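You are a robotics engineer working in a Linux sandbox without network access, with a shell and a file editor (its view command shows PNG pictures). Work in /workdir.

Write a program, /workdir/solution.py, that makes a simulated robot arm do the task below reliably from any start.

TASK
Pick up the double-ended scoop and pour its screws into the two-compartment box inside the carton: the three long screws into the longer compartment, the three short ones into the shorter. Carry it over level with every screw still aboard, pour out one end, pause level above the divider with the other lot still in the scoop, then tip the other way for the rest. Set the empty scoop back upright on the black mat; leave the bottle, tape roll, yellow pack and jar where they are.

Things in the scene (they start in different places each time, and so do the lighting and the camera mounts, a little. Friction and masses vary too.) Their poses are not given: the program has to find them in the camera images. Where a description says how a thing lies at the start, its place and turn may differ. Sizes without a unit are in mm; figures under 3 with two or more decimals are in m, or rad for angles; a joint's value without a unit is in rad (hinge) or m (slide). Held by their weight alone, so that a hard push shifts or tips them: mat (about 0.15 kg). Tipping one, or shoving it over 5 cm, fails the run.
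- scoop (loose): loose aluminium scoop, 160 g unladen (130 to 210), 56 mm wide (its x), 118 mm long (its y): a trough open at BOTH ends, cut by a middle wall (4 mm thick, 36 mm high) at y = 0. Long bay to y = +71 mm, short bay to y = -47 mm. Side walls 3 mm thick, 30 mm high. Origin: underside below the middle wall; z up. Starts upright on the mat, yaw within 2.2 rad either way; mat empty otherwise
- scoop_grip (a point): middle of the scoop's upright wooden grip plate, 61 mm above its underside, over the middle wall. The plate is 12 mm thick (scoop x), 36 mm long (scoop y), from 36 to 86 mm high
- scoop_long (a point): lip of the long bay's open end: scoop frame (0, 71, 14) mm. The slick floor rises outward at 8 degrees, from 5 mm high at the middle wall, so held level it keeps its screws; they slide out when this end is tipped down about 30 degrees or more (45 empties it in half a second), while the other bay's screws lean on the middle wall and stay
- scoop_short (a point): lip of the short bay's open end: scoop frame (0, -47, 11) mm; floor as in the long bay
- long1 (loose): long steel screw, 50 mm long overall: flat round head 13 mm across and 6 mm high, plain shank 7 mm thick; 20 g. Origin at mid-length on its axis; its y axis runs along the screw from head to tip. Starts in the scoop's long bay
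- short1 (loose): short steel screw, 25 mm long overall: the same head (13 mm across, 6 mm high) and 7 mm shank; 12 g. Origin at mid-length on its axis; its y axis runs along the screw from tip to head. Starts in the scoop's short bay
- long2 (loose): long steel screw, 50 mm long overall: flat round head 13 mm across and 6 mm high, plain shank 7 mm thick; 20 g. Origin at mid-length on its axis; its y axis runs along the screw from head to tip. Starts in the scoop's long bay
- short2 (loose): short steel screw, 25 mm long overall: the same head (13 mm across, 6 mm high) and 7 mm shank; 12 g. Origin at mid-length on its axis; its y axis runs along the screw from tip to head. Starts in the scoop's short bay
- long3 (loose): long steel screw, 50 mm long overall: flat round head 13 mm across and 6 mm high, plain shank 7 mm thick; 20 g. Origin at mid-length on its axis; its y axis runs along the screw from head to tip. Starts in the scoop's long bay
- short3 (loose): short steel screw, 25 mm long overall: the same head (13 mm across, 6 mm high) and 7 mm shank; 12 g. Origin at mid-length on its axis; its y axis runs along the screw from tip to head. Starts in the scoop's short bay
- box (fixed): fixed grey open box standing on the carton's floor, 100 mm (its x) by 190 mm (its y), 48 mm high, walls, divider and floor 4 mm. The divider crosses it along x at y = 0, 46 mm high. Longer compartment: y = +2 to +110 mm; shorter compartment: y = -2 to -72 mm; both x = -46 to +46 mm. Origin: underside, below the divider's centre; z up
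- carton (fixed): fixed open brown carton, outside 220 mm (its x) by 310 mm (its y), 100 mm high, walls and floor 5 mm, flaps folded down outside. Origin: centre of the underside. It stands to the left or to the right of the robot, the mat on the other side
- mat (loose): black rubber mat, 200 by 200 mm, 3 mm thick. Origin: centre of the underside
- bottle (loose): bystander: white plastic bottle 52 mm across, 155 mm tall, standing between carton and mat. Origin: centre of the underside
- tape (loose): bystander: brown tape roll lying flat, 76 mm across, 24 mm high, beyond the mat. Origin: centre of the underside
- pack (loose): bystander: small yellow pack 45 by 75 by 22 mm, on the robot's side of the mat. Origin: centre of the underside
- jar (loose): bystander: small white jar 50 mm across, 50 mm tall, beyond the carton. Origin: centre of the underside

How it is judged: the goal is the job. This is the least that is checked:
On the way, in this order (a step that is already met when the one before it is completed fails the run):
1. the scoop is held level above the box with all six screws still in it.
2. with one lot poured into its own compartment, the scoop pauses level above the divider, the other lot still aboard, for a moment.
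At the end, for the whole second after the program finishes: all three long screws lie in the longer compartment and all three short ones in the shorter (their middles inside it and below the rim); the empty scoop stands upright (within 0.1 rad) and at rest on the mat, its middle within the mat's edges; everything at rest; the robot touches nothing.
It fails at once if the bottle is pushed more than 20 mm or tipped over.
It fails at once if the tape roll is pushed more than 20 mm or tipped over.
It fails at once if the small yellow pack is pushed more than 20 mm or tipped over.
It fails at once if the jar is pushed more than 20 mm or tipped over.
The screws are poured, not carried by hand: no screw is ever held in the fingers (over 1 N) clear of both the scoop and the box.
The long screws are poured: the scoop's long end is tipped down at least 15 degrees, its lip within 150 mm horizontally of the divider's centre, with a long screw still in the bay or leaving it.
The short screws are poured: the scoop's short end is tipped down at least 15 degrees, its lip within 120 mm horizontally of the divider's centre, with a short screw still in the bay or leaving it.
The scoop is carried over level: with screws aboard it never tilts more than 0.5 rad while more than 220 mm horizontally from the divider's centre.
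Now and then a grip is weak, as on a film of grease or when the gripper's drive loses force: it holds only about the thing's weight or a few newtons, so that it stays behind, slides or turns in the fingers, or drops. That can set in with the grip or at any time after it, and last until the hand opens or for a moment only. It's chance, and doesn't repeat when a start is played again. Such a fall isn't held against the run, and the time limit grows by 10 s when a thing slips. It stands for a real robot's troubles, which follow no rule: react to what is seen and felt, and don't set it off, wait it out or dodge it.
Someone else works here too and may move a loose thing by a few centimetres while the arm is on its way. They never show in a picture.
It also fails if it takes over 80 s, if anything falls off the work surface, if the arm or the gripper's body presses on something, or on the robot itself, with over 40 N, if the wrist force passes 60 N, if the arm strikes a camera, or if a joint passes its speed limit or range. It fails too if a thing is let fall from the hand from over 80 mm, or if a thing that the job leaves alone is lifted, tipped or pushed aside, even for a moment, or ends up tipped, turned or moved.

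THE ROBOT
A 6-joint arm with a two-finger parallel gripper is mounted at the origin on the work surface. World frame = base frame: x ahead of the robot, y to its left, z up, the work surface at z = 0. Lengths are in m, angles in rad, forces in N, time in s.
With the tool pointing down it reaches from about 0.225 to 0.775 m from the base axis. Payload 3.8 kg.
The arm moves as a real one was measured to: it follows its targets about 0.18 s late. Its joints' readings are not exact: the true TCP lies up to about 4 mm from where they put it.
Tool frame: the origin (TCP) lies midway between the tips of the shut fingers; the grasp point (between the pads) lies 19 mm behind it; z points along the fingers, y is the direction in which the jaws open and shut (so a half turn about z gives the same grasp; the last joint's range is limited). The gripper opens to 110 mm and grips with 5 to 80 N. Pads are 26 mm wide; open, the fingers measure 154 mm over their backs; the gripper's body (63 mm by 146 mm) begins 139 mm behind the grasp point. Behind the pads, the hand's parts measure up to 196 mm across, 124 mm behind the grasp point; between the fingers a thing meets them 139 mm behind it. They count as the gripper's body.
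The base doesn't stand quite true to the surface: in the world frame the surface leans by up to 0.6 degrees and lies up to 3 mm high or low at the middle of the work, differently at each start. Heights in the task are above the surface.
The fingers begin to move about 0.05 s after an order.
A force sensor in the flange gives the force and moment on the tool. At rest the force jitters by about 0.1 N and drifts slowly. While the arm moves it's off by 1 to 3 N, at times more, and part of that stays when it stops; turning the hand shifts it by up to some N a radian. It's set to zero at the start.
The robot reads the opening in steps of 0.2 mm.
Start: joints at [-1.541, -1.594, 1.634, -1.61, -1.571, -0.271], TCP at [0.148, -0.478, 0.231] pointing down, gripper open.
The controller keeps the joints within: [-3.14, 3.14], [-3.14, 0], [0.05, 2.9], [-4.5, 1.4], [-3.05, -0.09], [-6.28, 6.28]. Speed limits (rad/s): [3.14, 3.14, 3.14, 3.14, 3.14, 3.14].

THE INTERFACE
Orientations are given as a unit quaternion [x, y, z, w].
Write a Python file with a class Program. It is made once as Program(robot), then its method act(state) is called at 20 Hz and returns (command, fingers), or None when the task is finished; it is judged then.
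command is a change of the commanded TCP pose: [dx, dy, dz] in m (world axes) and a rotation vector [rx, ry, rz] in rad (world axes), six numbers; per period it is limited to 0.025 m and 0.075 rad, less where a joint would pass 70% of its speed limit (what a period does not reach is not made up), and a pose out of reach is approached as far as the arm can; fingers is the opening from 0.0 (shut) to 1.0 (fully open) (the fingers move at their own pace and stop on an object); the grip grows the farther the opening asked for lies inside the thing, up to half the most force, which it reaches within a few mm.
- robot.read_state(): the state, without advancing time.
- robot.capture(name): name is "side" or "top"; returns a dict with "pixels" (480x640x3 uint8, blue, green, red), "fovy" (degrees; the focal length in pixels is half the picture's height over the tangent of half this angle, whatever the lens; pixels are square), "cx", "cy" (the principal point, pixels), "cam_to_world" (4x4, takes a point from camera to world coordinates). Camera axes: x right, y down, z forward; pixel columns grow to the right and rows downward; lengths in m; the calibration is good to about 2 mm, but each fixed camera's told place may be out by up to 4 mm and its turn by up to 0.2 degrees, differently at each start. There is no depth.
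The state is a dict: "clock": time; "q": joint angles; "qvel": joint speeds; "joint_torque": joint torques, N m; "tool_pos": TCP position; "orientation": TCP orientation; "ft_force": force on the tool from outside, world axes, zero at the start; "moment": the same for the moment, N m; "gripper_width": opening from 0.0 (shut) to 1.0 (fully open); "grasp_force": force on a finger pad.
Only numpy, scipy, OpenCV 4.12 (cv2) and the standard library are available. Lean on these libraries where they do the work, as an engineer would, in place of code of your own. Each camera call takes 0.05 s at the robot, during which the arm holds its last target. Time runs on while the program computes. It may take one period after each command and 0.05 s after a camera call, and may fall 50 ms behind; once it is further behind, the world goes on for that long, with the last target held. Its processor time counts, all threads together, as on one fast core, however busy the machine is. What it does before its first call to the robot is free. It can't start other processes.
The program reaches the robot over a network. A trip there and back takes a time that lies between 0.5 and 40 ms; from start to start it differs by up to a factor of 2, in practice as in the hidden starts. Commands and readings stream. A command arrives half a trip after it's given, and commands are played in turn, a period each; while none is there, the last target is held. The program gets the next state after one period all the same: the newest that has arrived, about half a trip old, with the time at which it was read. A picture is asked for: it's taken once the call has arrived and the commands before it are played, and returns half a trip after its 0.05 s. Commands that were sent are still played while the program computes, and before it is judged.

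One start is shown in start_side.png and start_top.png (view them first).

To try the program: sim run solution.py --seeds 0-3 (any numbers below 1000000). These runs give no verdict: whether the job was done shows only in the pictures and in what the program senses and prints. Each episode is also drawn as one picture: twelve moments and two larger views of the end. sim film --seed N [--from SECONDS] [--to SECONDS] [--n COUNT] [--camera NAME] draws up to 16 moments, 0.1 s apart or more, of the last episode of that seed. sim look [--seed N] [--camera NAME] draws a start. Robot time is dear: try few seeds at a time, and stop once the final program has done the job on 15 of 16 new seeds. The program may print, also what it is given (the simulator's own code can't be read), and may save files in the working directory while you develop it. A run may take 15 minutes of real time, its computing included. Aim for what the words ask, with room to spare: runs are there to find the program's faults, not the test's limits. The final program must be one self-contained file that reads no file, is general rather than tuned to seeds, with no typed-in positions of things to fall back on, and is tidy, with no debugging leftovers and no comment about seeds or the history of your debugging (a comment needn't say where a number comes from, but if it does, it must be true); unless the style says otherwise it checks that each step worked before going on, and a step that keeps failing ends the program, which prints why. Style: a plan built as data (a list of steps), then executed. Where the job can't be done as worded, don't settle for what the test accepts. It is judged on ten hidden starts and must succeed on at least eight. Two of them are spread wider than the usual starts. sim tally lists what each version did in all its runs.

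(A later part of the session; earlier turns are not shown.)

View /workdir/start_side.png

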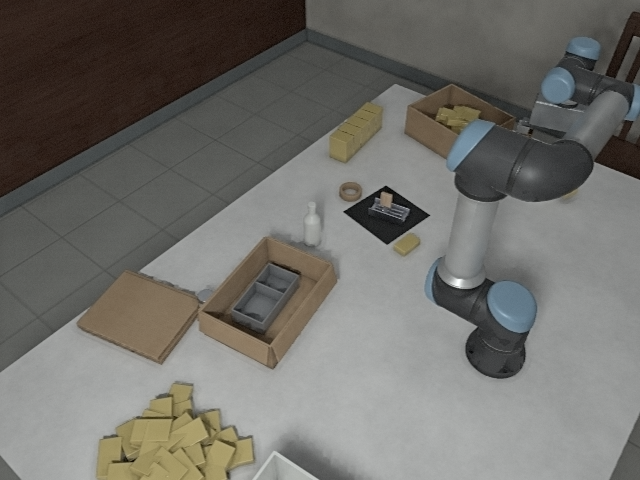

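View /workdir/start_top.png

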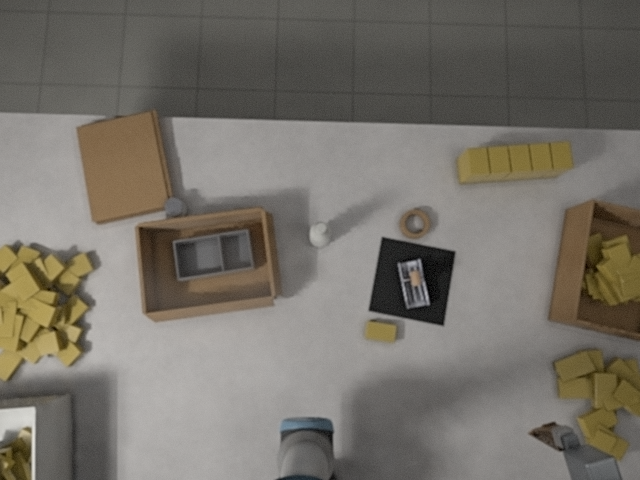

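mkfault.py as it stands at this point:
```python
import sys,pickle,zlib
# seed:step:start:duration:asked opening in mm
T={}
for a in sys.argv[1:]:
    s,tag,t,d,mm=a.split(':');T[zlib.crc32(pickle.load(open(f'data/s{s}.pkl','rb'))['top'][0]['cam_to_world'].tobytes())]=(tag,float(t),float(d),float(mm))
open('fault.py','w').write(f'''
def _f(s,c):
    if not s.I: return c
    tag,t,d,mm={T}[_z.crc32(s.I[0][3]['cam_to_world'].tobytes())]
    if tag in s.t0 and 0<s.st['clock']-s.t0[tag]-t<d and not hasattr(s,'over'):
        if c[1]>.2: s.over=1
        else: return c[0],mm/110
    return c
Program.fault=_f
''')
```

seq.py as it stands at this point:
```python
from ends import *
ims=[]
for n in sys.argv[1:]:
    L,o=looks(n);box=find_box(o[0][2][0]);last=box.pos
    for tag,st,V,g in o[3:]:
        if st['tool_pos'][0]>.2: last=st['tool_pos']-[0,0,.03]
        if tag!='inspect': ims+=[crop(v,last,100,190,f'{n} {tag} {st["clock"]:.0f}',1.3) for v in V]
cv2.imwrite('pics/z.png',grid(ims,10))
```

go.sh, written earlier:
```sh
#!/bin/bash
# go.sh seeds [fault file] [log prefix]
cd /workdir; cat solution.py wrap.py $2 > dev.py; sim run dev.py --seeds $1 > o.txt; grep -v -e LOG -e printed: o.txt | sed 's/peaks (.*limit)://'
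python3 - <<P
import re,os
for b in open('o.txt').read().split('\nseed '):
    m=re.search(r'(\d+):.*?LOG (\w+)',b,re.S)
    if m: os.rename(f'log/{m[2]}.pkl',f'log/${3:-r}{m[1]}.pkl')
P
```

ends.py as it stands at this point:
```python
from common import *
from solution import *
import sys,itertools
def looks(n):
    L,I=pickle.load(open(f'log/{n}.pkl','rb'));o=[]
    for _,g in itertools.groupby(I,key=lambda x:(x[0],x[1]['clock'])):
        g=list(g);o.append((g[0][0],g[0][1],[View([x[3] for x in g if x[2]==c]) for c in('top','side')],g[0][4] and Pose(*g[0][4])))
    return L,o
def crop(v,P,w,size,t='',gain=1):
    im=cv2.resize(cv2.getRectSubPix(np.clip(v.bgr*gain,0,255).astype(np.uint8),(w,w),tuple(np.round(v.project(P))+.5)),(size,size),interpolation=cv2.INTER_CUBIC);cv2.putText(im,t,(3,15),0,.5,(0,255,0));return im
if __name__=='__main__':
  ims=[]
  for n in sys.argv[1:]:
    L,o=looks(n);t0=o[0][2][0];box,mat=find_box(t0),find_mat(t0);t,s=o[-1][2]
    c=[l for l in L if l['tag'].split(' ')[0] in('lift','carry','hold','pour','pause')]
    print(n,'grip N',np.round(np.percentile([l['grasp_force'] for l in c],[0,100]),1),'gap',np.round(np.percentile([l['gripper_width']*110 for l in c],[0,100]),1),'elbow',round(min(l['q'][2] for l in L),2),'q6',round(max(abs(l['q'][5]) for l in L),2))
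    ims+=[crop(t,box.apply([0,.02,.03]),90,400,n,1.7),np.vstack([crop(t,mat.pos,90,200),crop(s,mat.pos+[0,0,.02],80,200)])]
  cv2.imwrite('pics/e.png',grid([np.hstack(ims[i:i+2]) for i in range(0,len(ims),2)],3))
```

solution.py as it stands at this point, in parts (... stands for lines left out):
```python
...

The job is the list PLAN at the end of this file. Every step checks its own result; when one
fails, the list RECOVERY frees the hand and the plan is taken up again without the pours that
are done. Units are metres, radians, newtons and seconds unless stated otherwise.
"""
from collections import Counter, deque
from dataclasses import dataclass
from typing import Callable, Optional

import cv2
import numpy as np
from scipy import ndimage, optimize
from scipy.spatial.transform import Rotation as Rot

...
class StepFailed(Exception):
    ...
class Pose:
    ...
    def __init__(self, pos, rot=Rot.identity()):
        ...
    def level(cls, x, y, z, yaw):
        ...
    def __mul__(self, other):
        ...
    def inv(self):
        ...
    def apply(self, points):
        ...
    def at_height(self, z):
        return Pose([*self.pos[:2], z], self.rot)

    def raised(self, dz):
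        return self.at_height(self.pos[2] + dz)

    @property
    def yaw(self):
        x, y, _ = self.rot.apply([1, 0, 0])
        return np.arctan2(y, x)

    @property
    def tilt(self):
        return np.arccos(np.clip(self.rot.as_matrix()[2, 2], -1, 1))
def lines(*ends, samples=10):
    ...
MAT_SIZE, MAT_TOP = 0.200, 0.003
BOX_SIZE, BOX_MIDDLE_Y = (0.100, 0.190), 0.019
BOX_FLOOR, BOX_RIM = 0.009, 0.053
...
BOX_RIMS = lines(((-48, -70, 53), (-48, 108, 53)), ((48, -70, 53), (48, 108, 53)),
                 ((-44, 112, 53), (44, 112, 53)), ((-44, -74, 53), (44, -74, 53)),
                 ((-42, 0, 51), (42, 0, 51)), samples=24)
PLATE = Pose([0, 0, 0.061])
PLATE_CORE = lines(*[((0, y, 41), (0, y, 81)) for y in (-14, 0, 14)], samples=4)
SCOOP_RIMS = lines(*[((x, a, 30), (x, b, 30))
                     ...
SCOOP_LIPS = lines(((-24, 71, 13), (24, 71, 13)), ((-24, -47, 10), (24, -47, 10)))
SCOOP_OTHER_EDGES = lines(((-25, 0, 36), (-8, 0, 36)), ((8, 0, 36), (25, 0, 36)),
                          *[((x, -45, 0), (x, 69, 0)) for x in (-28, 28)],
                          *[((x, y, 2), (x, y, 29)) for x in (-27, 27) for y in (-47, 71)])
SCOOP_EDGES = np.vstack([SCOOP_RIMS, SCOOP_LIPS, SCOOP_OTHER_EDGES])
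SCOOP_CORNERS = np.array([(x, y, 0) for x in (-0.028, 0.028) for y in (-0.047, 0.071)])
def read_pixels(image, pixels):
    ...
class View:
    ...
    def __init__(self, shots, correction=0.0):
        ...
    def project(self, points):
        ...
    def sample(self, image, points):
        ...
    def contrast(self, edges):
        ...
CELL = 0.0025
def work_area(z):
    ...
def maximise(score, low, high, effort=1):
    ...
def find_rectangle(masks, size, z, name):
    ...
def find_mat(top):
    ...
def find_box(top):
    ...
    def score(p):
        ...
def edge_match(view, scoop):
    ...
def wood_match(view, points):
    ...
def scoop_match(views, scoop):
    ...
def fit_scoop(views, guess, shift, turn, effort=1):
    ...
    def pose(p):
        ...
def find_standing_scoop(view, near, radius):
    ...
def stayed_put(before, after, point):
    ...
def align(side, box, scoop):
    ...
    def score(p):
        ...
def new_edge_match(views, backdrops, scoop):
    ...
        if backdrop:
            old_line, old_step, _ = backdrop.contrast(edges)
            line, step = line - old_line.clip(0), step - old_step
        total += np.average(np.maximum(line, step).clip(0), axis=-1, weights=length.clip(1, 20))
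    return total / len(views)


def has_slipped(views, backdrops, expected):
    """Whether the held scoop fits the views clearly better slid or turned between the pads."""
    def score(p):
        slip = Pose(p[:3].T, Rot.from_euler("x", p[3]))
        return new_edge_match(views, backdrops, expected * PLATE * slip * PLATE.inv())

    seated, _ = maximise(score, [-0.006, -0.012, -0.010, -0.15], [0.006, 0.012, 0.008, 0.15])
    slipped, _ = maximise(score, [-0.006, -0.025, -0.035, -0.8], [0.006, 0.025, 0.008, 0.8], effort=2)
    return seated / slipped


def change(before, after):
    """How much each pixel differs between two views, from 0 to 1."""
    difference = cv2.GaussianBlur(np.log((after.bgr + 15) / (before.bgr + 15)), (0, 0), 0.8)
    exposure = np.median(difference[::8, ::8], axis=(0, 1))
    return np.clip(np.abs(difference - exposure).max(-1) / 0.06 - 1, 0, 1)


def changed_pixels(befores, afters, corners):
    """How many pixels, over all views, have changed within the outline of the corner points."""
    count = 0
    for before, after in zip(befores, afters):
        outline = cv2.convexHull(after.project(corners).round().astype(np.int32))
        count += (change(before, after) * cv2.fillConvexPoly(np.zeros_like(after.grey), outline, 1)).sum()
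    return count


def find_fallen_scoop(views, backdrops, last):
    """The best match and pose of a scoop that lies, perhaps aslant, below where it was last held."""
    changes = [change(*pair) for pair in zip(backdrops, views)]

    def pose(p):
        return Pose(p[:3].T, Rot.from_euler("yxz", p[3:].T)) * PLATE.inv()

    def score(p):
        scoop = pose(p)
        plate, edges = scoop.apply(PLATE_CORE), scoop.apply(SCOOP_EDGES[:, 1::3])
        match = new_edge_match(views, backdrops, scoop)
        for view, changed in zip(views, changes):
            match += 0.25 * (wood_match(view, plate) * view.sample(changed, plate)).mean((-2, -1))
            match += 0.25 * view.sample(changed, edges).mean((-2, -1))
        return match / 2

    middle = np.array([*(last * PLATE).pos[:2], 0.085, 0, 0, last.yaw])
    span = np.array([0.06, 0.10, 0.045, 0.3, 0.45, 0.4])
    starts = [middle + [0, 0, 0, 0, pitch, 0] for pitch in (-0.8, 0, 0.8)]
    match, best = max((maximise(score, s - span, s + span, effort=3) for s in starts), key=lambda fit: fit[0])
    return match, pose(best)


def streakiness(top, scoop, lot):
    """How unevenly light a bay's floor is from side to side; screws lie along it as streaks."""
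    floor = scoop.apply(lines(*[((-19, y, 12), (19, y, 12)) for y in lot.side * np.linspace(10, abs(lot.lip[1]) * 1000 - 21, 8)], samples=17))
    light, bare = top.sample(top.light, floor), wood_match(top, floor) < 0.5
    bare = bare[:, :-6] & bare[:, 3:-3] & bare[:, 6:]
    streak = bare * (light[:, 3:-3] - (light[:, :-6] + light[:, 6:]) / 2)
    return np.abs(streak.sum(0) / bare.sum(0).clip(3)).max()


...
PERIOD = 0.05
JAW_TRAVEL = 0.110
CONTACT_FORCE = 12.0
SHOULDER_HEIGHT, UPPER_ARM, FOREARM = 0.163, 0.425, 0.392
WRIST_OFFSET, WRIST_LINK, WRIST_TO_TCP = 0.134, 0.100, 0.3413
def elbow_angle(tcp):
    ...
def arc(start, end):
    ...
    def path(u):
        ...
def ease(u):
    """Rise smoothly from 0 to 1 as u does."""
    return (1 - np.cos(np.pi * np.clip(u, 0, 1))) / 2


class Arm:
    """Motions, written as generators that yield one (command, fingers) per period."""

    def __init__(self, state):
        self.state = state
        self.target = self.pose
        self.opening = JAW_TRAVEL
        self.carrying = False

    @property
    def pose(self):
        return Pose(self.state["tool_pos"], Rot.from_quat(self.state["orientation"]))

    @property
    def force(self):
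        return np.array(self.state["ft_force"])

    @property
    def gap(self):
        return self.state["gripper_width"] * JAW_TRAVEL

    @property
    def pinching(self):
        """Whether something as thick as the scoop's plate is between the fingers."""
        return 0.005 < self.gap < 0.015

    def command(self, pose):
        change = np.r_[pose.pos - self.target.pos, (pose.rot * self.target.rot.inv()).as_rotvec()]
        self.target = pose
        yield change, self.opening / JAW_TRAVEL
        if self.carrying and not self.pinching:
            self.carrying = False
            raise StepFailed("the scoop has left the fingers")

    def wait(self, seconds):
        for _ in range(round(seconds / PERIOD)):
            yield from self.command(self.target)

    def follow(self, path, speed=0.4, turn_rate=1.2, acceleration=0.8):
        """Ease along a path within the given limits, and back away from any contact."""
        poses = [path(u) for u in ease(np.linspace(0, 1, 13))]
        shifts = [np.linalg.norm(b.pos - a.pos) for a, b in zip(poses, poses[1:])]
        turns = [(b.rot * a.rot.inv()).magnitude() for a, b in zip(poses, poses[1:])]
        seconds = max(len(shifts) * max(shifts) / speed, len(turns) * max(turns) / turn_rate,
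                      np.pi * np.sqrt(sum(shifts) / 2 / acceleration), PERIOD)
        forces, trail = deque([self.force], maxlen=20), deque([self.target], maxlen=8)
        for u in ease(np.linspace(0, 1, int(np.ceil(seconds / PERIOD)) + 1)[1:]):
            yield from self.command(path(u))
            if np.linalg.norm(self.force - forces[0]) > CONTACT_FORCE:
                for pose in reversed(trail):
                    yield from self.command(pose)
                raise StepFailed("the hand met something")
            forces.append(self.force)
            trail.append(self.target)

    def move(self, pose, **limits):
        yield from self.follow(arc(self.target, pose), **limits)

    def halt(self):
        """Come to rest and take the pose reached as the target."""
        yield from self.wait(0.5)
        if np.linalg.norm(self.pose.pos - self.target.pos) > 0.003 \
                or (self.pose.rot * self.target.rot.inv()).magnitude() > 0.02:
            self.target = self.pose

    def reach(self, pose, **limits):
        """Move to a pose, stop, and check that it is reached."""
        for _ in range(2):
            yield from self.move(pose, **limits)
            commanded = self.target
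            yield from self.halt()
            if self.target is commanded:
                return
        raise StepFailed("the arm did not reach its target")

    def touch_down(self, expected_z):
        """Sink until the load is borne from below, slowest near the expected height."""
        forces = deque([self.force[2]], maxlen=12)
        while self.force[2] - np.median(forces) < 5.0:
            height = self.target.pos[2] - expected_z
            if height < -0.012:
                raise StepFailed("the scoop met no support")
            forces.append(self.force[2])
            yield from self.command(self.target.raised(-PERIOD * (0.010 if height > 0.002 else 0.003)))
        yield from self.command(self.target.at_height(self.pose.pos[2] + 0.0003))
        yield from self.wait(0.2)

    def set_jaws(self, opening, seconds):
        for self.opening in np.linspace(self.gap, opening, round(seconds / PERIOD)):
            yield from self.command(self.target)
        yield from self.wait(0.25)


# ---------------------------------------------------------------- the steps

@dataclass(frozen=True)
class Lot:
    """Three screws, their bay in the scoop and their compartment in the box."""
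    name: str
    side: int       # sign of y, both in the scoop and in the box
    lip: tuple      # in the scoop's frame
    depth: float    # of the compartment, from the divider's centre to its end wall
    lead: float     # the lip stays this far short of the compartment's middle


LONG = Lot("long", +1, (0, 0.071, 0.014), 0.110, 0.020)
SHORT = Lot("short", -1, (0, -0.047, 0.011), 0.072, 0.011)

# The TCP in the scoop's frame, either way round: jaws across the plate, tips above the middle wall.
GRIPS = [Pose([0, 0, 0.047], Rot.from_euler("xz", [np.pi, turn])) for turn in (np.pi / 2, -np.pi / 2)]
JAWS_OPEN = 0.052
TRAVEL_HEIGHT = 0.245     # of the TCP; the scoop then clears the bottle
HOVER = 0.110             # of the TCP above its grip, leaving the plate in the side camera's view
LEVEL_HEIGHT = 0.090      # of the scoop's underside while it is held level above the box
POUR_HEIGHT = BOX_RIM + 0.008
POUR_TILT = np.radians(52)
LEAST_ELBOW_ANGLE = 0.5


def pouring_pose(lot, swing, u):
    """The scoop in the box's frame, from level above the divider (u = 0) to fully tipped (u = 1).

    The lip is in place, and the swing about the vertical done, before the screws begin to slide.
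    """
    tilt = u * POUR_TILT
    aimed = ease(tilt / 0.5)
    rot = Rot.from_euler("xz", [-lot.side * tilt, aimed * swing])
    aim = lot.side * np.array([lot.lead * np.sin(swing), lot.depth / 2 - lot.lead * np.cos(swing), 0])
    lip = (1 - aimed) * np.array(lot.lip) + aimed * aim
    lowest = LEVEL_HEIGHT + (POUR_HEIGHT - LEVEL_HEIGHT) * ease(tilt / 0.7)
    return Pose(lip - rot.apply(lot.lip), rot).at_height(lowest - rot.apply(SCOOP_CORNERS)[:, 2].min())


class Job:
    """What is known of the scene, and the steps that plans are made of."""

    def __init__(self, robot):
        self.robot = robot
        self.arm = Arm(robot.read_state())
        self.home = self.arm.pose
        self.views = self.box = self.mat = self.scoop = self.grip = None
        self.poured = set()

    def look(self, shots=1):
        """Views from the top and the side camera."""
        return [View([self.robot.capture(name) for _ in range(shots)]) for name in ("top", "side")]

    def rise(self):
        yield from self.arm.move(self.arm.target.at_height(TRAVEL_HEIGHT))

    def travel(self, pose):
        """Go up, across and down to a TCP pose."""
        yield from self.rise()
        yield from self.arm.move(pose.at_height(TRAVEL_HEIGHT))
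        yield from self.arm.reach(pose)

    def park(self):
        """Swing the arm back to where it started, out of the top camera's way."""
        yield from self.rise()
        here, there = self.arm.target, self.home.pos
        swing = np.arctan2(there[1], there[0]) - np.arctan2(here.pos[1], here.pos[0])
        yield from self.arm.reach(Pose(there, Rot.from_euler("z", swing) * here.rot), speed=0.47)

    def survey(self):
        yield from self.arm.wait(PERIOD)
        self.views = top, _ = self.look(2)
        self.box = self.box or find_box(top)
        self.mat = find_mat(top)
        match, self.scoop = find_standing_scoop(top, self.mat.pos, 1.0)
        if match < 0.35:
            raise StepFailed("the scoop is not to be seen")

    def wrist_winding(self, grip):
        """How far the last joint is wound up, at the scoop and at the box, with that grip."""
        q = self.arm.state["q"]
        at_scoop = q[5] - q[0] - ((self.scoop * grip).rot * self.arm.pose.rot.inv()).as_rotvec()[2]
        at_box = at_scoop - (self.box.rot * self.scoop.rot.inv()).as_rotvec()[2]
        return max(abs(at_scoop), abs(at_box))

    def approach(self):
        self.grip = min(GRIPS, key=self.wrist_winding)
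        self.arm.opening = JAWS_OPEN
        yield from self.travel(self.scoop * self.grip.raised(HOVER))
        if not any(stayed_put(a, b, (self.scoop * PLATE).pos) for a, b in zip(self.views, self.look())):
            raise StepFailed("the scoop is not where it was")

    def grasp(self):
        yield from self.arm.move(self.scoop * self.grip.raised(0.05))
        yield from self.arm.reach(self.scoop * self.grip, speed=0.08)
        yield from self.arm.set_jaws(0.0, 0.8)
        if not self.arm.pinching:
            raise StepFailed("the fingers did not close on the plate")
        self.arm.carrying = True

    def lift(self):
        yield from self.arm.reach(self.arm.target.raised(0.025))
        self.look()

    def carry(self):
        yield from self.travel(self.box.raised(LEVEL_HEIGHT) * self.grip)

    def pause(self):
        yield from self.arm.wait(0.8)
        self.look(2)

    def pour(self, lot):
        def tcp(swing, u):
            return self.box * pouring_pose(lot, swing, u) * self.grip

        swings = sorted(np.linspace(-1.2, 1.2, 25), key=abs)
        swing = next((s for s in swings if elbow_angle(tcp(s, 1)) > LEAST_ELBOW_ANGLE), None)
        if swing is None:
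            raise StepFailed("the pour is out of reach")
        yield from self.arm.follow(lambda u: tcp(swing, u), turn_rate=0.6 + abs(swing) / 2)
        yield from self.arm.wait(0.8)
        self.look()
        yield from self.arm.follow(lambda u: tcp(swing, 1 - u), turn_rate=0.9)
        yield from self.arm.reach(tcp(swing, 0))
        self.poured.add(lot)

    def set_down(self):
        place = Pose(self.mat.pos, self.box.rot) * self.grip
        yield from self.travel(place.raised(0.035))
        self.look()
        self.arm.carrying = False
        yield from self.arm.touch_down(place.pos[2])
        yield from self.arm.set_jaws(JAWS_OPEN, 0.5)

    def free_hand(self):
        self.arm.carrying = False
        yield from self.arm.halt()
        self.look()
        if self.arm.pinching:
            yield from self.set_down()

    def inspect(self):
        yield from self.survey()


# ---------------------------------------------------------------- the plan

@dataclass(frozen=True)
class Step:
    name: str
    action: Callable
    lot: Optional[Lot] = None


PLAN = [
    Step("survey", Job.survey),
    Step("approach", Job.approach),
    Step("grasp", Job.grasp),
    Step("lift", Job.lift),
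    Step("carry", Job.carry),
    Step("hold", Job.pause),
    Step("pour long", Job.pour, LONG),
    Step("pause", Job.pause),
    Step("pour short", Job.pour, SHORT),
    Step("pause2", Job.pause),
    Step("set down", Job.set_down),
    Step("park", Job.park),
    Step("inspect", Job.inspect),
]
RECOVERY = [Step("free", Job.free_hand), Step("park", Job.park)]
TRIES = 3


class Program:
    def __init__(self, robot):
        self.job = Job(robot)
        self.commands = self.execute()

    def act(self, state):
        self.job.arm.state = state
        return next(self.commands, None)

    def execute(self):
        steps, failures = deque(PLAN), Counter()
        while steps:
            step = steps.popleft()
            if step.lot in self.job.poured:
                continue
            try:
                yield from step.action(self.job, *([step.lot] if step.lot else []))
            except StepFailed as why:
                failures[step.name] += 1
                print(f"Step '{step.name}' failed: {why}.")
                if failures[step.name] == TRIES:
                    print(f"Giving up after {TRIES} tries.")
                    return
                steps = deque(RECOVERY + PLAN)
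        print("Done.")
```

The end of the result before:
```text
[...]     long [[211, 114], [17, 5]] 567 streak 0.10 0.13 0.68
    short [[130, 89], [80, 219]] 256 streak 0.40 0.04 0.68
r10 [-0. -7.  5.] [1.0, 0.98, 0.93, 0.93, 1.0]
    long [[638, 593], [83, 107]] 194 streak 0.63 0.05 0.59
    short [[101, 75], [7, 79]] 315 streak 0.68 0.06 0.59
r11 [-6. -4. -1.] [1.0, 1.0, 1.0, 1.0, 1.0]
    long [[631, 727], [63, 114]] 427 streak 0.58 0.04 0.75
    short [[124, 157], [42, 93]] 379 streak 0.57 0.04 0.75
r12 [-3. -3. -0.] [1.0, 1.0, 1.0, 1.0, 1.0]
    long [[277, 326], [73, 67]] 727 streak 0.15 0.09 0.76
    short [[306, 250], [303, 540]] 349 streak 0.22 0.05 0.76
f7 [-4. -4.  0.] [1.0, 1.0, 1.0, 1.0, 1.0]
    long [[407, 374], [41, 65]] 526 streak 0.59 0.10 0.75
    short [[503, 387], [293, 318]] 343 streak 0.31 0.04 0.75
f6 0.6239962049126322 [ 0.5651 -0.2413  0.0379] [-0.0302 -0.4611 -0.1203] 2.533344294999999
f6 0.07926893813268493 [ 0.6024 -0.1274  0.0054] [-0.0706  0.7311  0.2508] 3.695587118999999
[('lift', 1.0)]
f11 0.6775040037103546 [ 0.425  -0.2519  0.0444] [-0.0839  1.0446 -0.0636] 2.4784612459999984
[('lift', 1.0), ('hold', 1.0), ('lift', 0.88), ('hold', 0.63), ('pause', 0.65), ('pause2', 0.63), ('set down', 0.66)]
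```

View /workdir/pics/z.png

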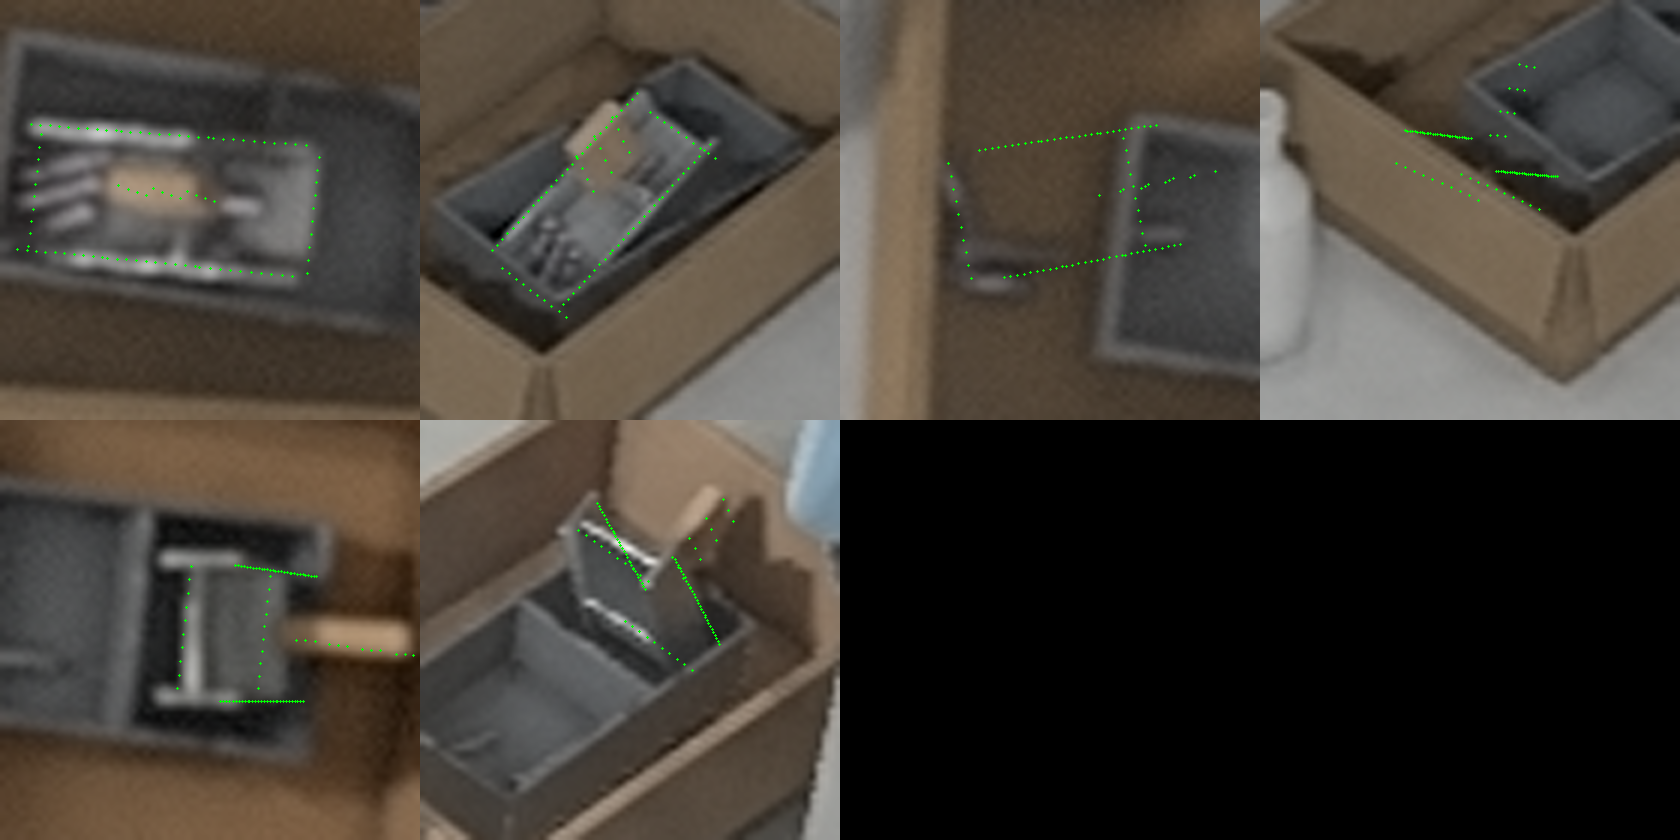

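```bash
cd /workdir; python3 - <<'E'
s=open('solution.py').read()
def cut(a,b,new):
    global s
    i=s.index(a);j=s.index(b,i) if b else len(s);s=s[:i]+new+s[j:]
def rep(a,b):
    global s
    assert a in s,a;s=s.replace(a,b)
cut('def has_slipped','def change(','''def find_slip(views, backdrops, expected):
    """The held scoop's turn between the pads if it has clearly slid or turned, else None."""
    def score(p):
        slip = Pose(p[:3].T, Rot.from_euler("x", p[3]))
        return new_edge_match(views, backdrops, expected * PLATE * slip * PLATE.inv())

    seated, _ = maximise(score, [-0.006, -0.012, -0.010, -0.15], [0.006, 0.012, 0.008, 0.15])
    slipped, slip = maximise(score, [-0.006, -0.025, -0.035, -0.8], [0.006, 0.025, 0.008, 0.8], 2)
    return slip[3] if seated < 0.89 * slipped else None


''')
rep('''        count += (change(before, after) * cv2.fillConvexPoly(np.zeros_like(after.grey), outline, 1)).sum()
''','''        inside = cv2.fillConvexPoly(np.zeros_like(after.grey), outline, 1)
        count += (change(before, after) * inside).sum()
''')
rep('''    match, best = max((maximise(score, s - span, s + span, effort=3) for s in starts), key=lambda fit: fit[0])
    return match, pose(best)''','''    _, rough = max((maximise(score, s - span, s + span) for s in starts), key=lambda fit: fit[0])
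    span = np.array([0.012, 0.015, 0.015, 0.15, 0.25, 0.15])
    match, best = maximise(score, rough - span, rough + span, effort=3)
    return match, pose(best)''')
cut('def streakiness','# ------','''def screws_show(top, floor):
    """Whether screws show as streaks on a bay's floor, given as rows of points across it."""
    light, bare = top.sample(top.light, floor), wood_match(top, floor) < 0.5
    bare = bare[:, :-6] & bare[:, 3:-3] & bare[:, 6:]
    streak = bare * (light[:, 3:-3] - (light[:, :-6] + light[:, 6:]) / 2)
    return np.abs(streak.sum(0) / bare.sum(0).clip(3)).max() > 0.22


''')
rep('speed=0.4, turn_rate=1.2, acceleration=0.8):','speed=0.45, turn_rate=1.2):')
rep('''        poses = [path(u) for u in ease''','''        acceleration = 0.9 if self.carrying else 1.8
        poses = [path(u) for u in ease''')
cut('    def touch_down','    def set_jaws','''    def touch_down(self, expected_z):
        """Sink until the load is borne from below, or well past the height where it must be."""
        forces = deque([self.force[2]], maxlen=12)
        while self.force[2] - np.median(forces) < 5.0 and self.target.pos[2] > expected_z - 0.008:
            forces.append(self.force[2])
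            speed = 0.010 if self.target.pos[2] > expected_z + 0.002 else 0.003
            yield from self.command(self.target.raised(-speed * PERIOD))
        yield from self.command(self.target.at_height(self.pose.pos[2] + 0.0003))
        yield from self.wait(0.2)

''')
rep('''        for self.opening in np.linspace(self.gap, opening, round(seconds / PERIOD)):
''','''        for asked in np.linspace(self.gap, opening, round(seconds / PERIOD)):
            self.opening = asked
''')
cut('''    lead: float ''','JAWS_OPEN =','''    lead: float     # the lip stays this far short of the compartment's middle

    @property
    def bay(self):
        """Rows of points across the place where the screws lie in the scoop."""
        rows = self.side * np.linspace(0.010, abs(self.lip[1]) - 0.021, 8)
        return np.array([np.linspace((-0.019, y, 0.012), (0.019, y, 0.012), 17) for y in rows])

    @property
    def compartment(self):
        """Corners of the space where the screws come to lie in the box."""
        return np.array([(x, self.side * y, z) for x in (-0.046, 0.046)
                         for y in (0.010, self.depth) for z in (BOX_FLOOR, BOX_FLOOR + 0.011)])


LONG = Lot("long", +1, (0, 0.071, 0.014), 0.110, 0.023)
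SHORT = Lot("short", -1, (0, -0.047, 0.011), 0.072, 0.013)

# The TCP in the scoop's frame, either way round: jaws across the plate, tips above the middle wall.
GRIPS = [Pose([0, 0, 0.047], Rot.from_euler("xz", [180, turn], degrees=True)) for turn in (90, -90)]
FIRM_GRIP = 20.0
''')
rep('LEAST_ELBOW_ANGLE = 0.5\n','LEAST_ELBOW_ANGLE = 0.5\nLOT_PIXELS = 50           # a lot that comes or goes changes at least this many pixels\n')
rep('''    return Pose(lip - rot.apply(lot.lip), rot).at_height(lowest - rot.apply(SCOOP_CORNERS)[:, 2].min())
''','''    scoop = Pose(lip - rot.apply(lot.lip), rot)
    return scoop.raised(lowest - lowest_point(scoop))
''')
rep('''    aim = lot.side * np.array([lot.lead * np.sin(swing), lot.depth / 2 - lot.lead * np.cos(swing), 0])
    lip = (1 - aimed) * np.array(lot.lip) + aimed * aim''','''    aim = np.array([lot.lead * np.sin(swing), lot.depth / 2 - lot.lead * np.cos(swing), 0])
    lip = (1 - aimed) * np.array(lot.lip) + aimed * lot.side * aim''')
rep('def pouring_pose','''def lowest_point(scoop):
    return scoop.apply(SCOOP_CORNERS)[:, 2].min()


def pouring_pose''')
rep('''    @property
    def yaw(self):''','''    def level_distance(self, other):
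        return np.linalg.norm(self.pos[:2] - other.pos[:2])

    @property
    def yaw(self):''')
rep('Callable, Optional','Callable')
cut('class Job:',None,'''class Job:
    """What is known of the scene, and the actions that the plan's steps are made of."""

    def __init__(self, robot):
        self.robot = robot
        self.arm = Arm(robot.read_state())
        self.home = self.arm.pose
        self.box = self.mat = self.scoop = None
        self.side_correction = 0.0
        self.first_views = None     # the scene before anything was touched
        self.survey_views = None    # the scene at the latest survey
        self.laden_views = None     # the scoop on its first arrival above the box
        self.unmoved = False        # two surveys running found the scoop at the same place
        self.grip = None            # the TCP in the scoop's frame
        self.last_held = None       # the scoop's pose when a step failed with it in the hand
        self.poured = set()

    # -- helpers

    def look(self):
        """Views from the top and the side camera."""
        return [View([self.robot.capture(name) for _ in range(2)], correction)
                for name, correction in (("top", 0.0), ("side", self.side_correction))]

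    @property
    def held(self):
        """Where the scoop is if it sits in the hand as gripped."""
        return self.arm.pose * self.grip.inv()

    def check_seat(self, backdrops=(None, None)):
        """Fail if the scoop has slipped, noting its turn so that it is taken back level."""
        turn = find_slip(self.look(), backdrops, self.held)
        if turn is not None:
            self.grip = Pose(PLATE.pos, Rot.from_euler("x", -turn)) * PLATE.inv() * self.grip
            raise StepFailed("the scoop has slipped in the fingers")

    def travel(self, pose):
        """Go to a TCP pose: directly if it is close by, else over the top of everything."""
        if pose.level_distance(self.arm.target) > 0.1:
            yield from self.arm.move(self.arm.target.at_height(TRAVEL_HEIGHT))
            yield from self.arm.move(pose.at_height(TRAVEL_HEIGHT))
        yield from self.arm.reach(pose)

    def find_scoop(self, views):
        """The scoop's pose on the mat or, failing that, where it fell."""
        match, scoop = find_standing_scoop(views[0], self.mat.pos, 0.15)
        if match > 0.33:
            return scoop
        if self.last_held:
            match, fallen = find_fallen_scoop(views, self.first_views, self.last_held)
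            if match > 0.4:
                if fallen.tilt < 0.25 and fallen.pos[2] < 0.02:
                    return find_standing_scoop(views[0], fallen.at_height(0).pos, 0.03)[1] or fallen
                return fallen
        raise StepFailed("the scoop is not to be seen where it could be gripped")

    def wrist_winding(self, grip):
        """How far the last joint is wound up, at the scoop and at the box, with that grip."""
        q = self.arm.state["q"]
        at_scoop = q[5] - q[0] - ((self.scoop * grip).rot * self.arm.pose.rot.inv()).as_rotvec()[2]
        at_box = at_scoop - (self.box.rot * self.scoop.rot.inv()).as_rotvec()[2]
        return max(abs(at_scoop), abs(at_box))

    def release(self, expected_z):
        """Lower the scoop until it stands, and let go."""
        self.arm.carrying = False
        yield from self.arm.touch_down(expected_z)
        yield from self.arm.set_jaws(JAWS_OPEN, 0.5)
        if self.arm.pinching:
            raise StepFailed("the fingers did not open")

    # -- actions

    def survey(self):
        """Find the box, the mat and the scoop; the arm must be parked."""
        yield from self.arm.wait(PERIOD)
        self.survey_views = top, side = self.look()
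        self.box = self.box or find_box(top)
        self.mat = find_mat(top)
        before, self.scoop = self.scoop, self.find_scoop(self.survey_views)
        self.unmoved = before is not None and before.level_distance(self.scoop) < 0.003
        if self.first_views is None:
            self.side_correction = align(side, self.box, self.scoop)
            side.origin += self.side_correction
            self.first_views = self.survey_views

    def approach(self):
        """Hover above the scoop and check that nobody has moved it meanwhile."""
        self.grip = min(GRIPS, key=self.wrist_winding)
        self.arm.opening = JAWS_OPEN
        yield from self.travel(self.scoop * self.grip.raised(HOVER))
        plate = (self.scoop * PLATE).pos
        seen = any(stayed_put(*pair, plate) for pair in zip(self.survey_views, self.look()))
        if not seen and not self.unmoved:
            raise StepFailed("the scoop is not seen where it was")

    def grasp(self):
        yield from self.arm.move(self.scoop * self.grip.raised(0.05))
        yield from self.arm.reach(self.scoop * self.grip, speed=0.06)
        yield from self.arm.set_jaws(0.0, 0.8)
        if not self.arm.pinching or self.arm.state["grasp_force"] < FIRM_GRIP:
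            yield from self.arm.set_jaws(JAWS_OPEN, 0.5)
            raise StepFailed("the fingers did not close firmly on the plate")
        self.arm.carrying = True

    def lift(self):
        """Lift the scoop clear of what it rests on and check that it came along."""
        if self.scoop.level_distance(self.box) < 0.15:
            clear = max(LEVEL_HEIGHT - lowest_point(self.scoop), 0.025)
            yield from self.arm.reach(self.arm.target.raised(clear), speed=0.06)
        else:
            yield from self.arm.reach(self.arm.target.raised(0.025))
            self.check_seat()
        if self.arm.state["grasp_force"] < FIRM_GRIP:
            raise StepFailed("the grip has gone weak")

    def carry(self):
        yield from self.travel(self.box.raised(LEVEL_HEIGHT) * self.grip)
        self.laden_views = self.laden_views or self.look()
        self.check_seat(self.first_views)

    def pause(self):
        yield from self.arm.wait(0.8)

    def pour(self, lot):
        """Tip one end into its compartment and come back level, swinging aside if reach demands."""
        def tcp(swing, u):
            return self.box * pouring_pose(lot, swing, u) * self.grip

        swings = sorted(np.linspace(-1.2, 1.2, 25), key=abs)
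        swing = next((s for s in swings if elbow_angle(tcp(s, 1)) > LEAST_ELBOW_ANGLE), None)
        if swing is None:
            raise StepFailed("the pour is out of reach")
        yield from self.arm.follow(lambda u: tcp(swing, u), turn_rate=min(0.6 + abs(swing), 1.2))
        yield from self.arm.wait(0.9)
        yield from self.arm.follow(lambda u: tcp(swing, 1 - u), turn_rate=min(0.9 + abs(swing), 1.2))
        yield from self.arm.reach(tcp(swing, 0))
        self.check_seat(self.first_views)
        self.poured.add(lot)

    def check_gone(self, lot):
        """Check that bay and compartment no longer look as they did before the pour."""
        yield from self.arm.wait(PERIOD)
        places = np.vstack([*self.held.apply(lot.bay), self.box.apply(lot.compartment)])
        if changed_pixels(self.laden_views, self.look(), places) < LOT_PIXELS:
            self.poured.discard(lot)
            raise StepFailed(f"the {lot.name} screws did not leave the scoop")

    def set_down(self):
        place = Pose(self.mat.pos, self.box.rot) * self.grip
        yield from self.travel(place.raised(0.035))
        yield from self.release(place.pos[2])

    def free_hand(self):
        """Stop, and if the scoop is still in the hand, stand it on the mat."""
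        self.arm.carrying = False
        yield from self.arm.halt()
        if self.arm.opening > 0:
            return
        self.last_held = self.held
        if self.arm.pinching and self.held.level_distance(self.mat) < 0.09 and self.held.pos[2] < 0.05:
            yield from self.release(MAT_TOP + self.grip.pos[2])
        elif self.arm.pinching:
            self.arm.carrying = True
            if self.held.level_distance(self.box) < 0.1:
                yield from self.arm.move(self.box.raised(LEVEL_HEIGHT + 0.03) * self.grip)
            yield from self.set_down()

    def park(self):
        """Swing the arm back to where it started, out of the top camera's way."""
        yield from self.arm.move(self.arm.target.at_height(TRAVEL_HEIGHT))
        self.arm.opening = JAWS_OPEN
        here, home = self.arm.target, self.home
        swing = np.arctan2(home.pos[1], home.pos[0]) - np.arctan2(here.pos[1], here.pos[0])
        upright = Rot.from_euler("z", here.yaw + swing - home.yaw) * home.rot
        yield from self.arm.reach(Pose(home.pos, upright))

    def inspect(self):
        """Check that the scoop stands empty on the mat and that both compartments hold screws."""
        yield from self.survey()
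        views = self.survey_views
        missing = [lot for lot in (LONG, SHORT) if screws_show(views[0], self.scoop.apply(lot.bay))
                   or changed_pixels(self.first_views, views, self.box.apply(lot.compartment)) < LOT_PIXELS]
        if missing:
            self.poured -= set(missing)
            raise StepFailed(f"the {missing[0].name} screws are not all in their compartment")
        if self.scoop.tilt > 0.05 or self.scoop.level_distance(self.mat) > 0.08:
            raise StepFailed("the scoop does not stand on the mat")


# ---------------------------------------------------------------- the plan

@dataclass(frozen=True)
class Step:
    name: str
    action: Callable
    args: tuple = ()
    serves: tuple = ()    # the step is left out once all these lots are poured
    tries: int = 3


RECOVERY = [
    Step("free the hand", Job.free_hand),
    Step("clear the view", Job.park),
]

PLAN = [
    Step("survey", Job.survey),
    Step("approach the scoop", Job.approach),
    Step("grasp the plate", Job.grasp),
    Step("lift", Job.lift),
    Step("carry to the box", Job.carry, serves=(LONG, SHORT)),
    Step("hold level above the box", Job.pause, serves=(LONG,)),
    Step("pour the long screws", Job.pour, (LONG,), serves=(LONG,)),
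    Step("check the long bay", Job.check_gone, (LONG,), serves=(SHORT,)),
    Step("pause level above the divider", Job.pause, serves=(SHORT,)),
    Step("pour the short screws", Job.pour, (SHORT,), serves=(SHORT,)),
    Step("set the scoop on the mat", Job.set_down),
    Step("withdraw", Job.park),
    Step("inspect", Job.inspect, tries=2),
]


class Program:
    def __init__(self, robot):
        self.job = Job(robot)
        self.commands = self.execute()

    def act(self, state):
        self.job.arm.state = state
        return next(self.commands, None)

    def execute(self):
        steps, failures = deque(PLAN), Counter()
        while steps:
            step = steps.popleft()
            if step.serves and self.job.poured.issuperset(step.serves):
                continue
            try:
                yield from step.action(self.job, *step.args)
            except StepFailed as why:
                failures[step] += 1
                print(f"Step '{step.name}' failed at {self.job.arm.state['clock']:.1f} s: {why}.")
                if failures[step] == step.tries:
                    print(f"Giving up: it has failed {step.tries} times.")
                    return
                steps = deque(RECOVERY + PLAN)
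        print("Done: both lots are poured and the scoop stands on the mat.")
''')
open('solution.py','w').write(s)
E
sed -i "s/in('lift','carry','hold','pour','pause')/in('lift','carry','hold','pour','pause','check')/" ends.py
awk 'length>104' solution.py
python3 mkfault.py "6:hold level above the box:0.3:0.6:20" "13:lift:0:99:12.1" "2:carry to the box:1.3:0.6:20" "7:pour the long screws:0.8:99:11.88"; ./go.sh 2,6,7,13 fault.py f; python3 ends.py f2 f6 f7 f13;python3 seq.py f2 f6 f7 f13
```

View /workdir/pics/z.png

View /workdir/pics/e.png

```text
                   or changed_pixels(self.first_views, views, self.box.apply(lot.compartment)) < LOT_PIXELS]
seed 2: stopped at 80.00 s: out of time (80.0 s, 1.96 s of it while the program computed)
   {'wrist_N': 9.27, 'joint_speed': 0.31}
    Step 'carry to the box' failed at 10.6 s: the scoop has left the fingers.
    Step 'check the long bay' failed at 36.2 s: the long screws did not leave the scoop.
    Step 'carry to the box' failed at 64.9 s: the scoop has slipped in the fingers.
seed 6: ran (72.62 s, 1.95 s of it while the program computed)
   {'wrist_N': 40.96, 'joint_speed': 0.56}
    Step 'hold level above the box' failed at 15.7 s: the scoop has left the fingers.
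    Step 'free the hand' failed at 20.6 s: the hand met something.
    Done: both lots are poured and the scoop stands on the mat.
seed 7: ran (67.46 s, 1.3 s of it while the program computed)
   {'wrist_N': 3.69, 'joint_speed': 0.5}
    Step 'pour the long screws' failed at 21.1 s: the scoop has slipped in the fingers.
    Step 'grasp the plate' failed at 45.2 s: the fingers did not close firmly on the plate.
    Step 'grasp the plate' failed at 55.7 s: the fingers did not close firmly on the plate.
    Step 'grasp the plate' failed at 66.2 s: the fingers did not close firmly on the plate.
    Giving up: it has failed 3 times.
seed 13: ran (61.9 s, 1.72 s of it while the program computed)
   {'wrist_N': 6.74, 'joint_speed': 0.31}
    Step 'lift' failed at 9.7 s: the scoop has slipped in the fingers.
    Done: both lots are poured and the scoop stands on the mat.
seed 2 drawn, picture: /workdir/pics/film_37_2.png
seed 6 drawn, picture: /workdir/pics/film_37_6.png
seed 7 drawn, picture: /workdir/pics/film_37_7.png
seed 13 drawn, picture: /workdir/pics/film_37_13.png
4 run
f2 grip N [ 0. 40.] gap [10.  14.1] elbow 1.34 q6 1.98
f6 grip N [40. 40.] gap [10. 10.] elbow 0.97 q6 2.64
f7 grip N [ 0. 40.] gap [10.  11.9] elbow 1.01 q6 2.56
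f13 grip N [ 0.2 40. ] gap [10.  12.1] elbow 0.84 q6 2.12
```

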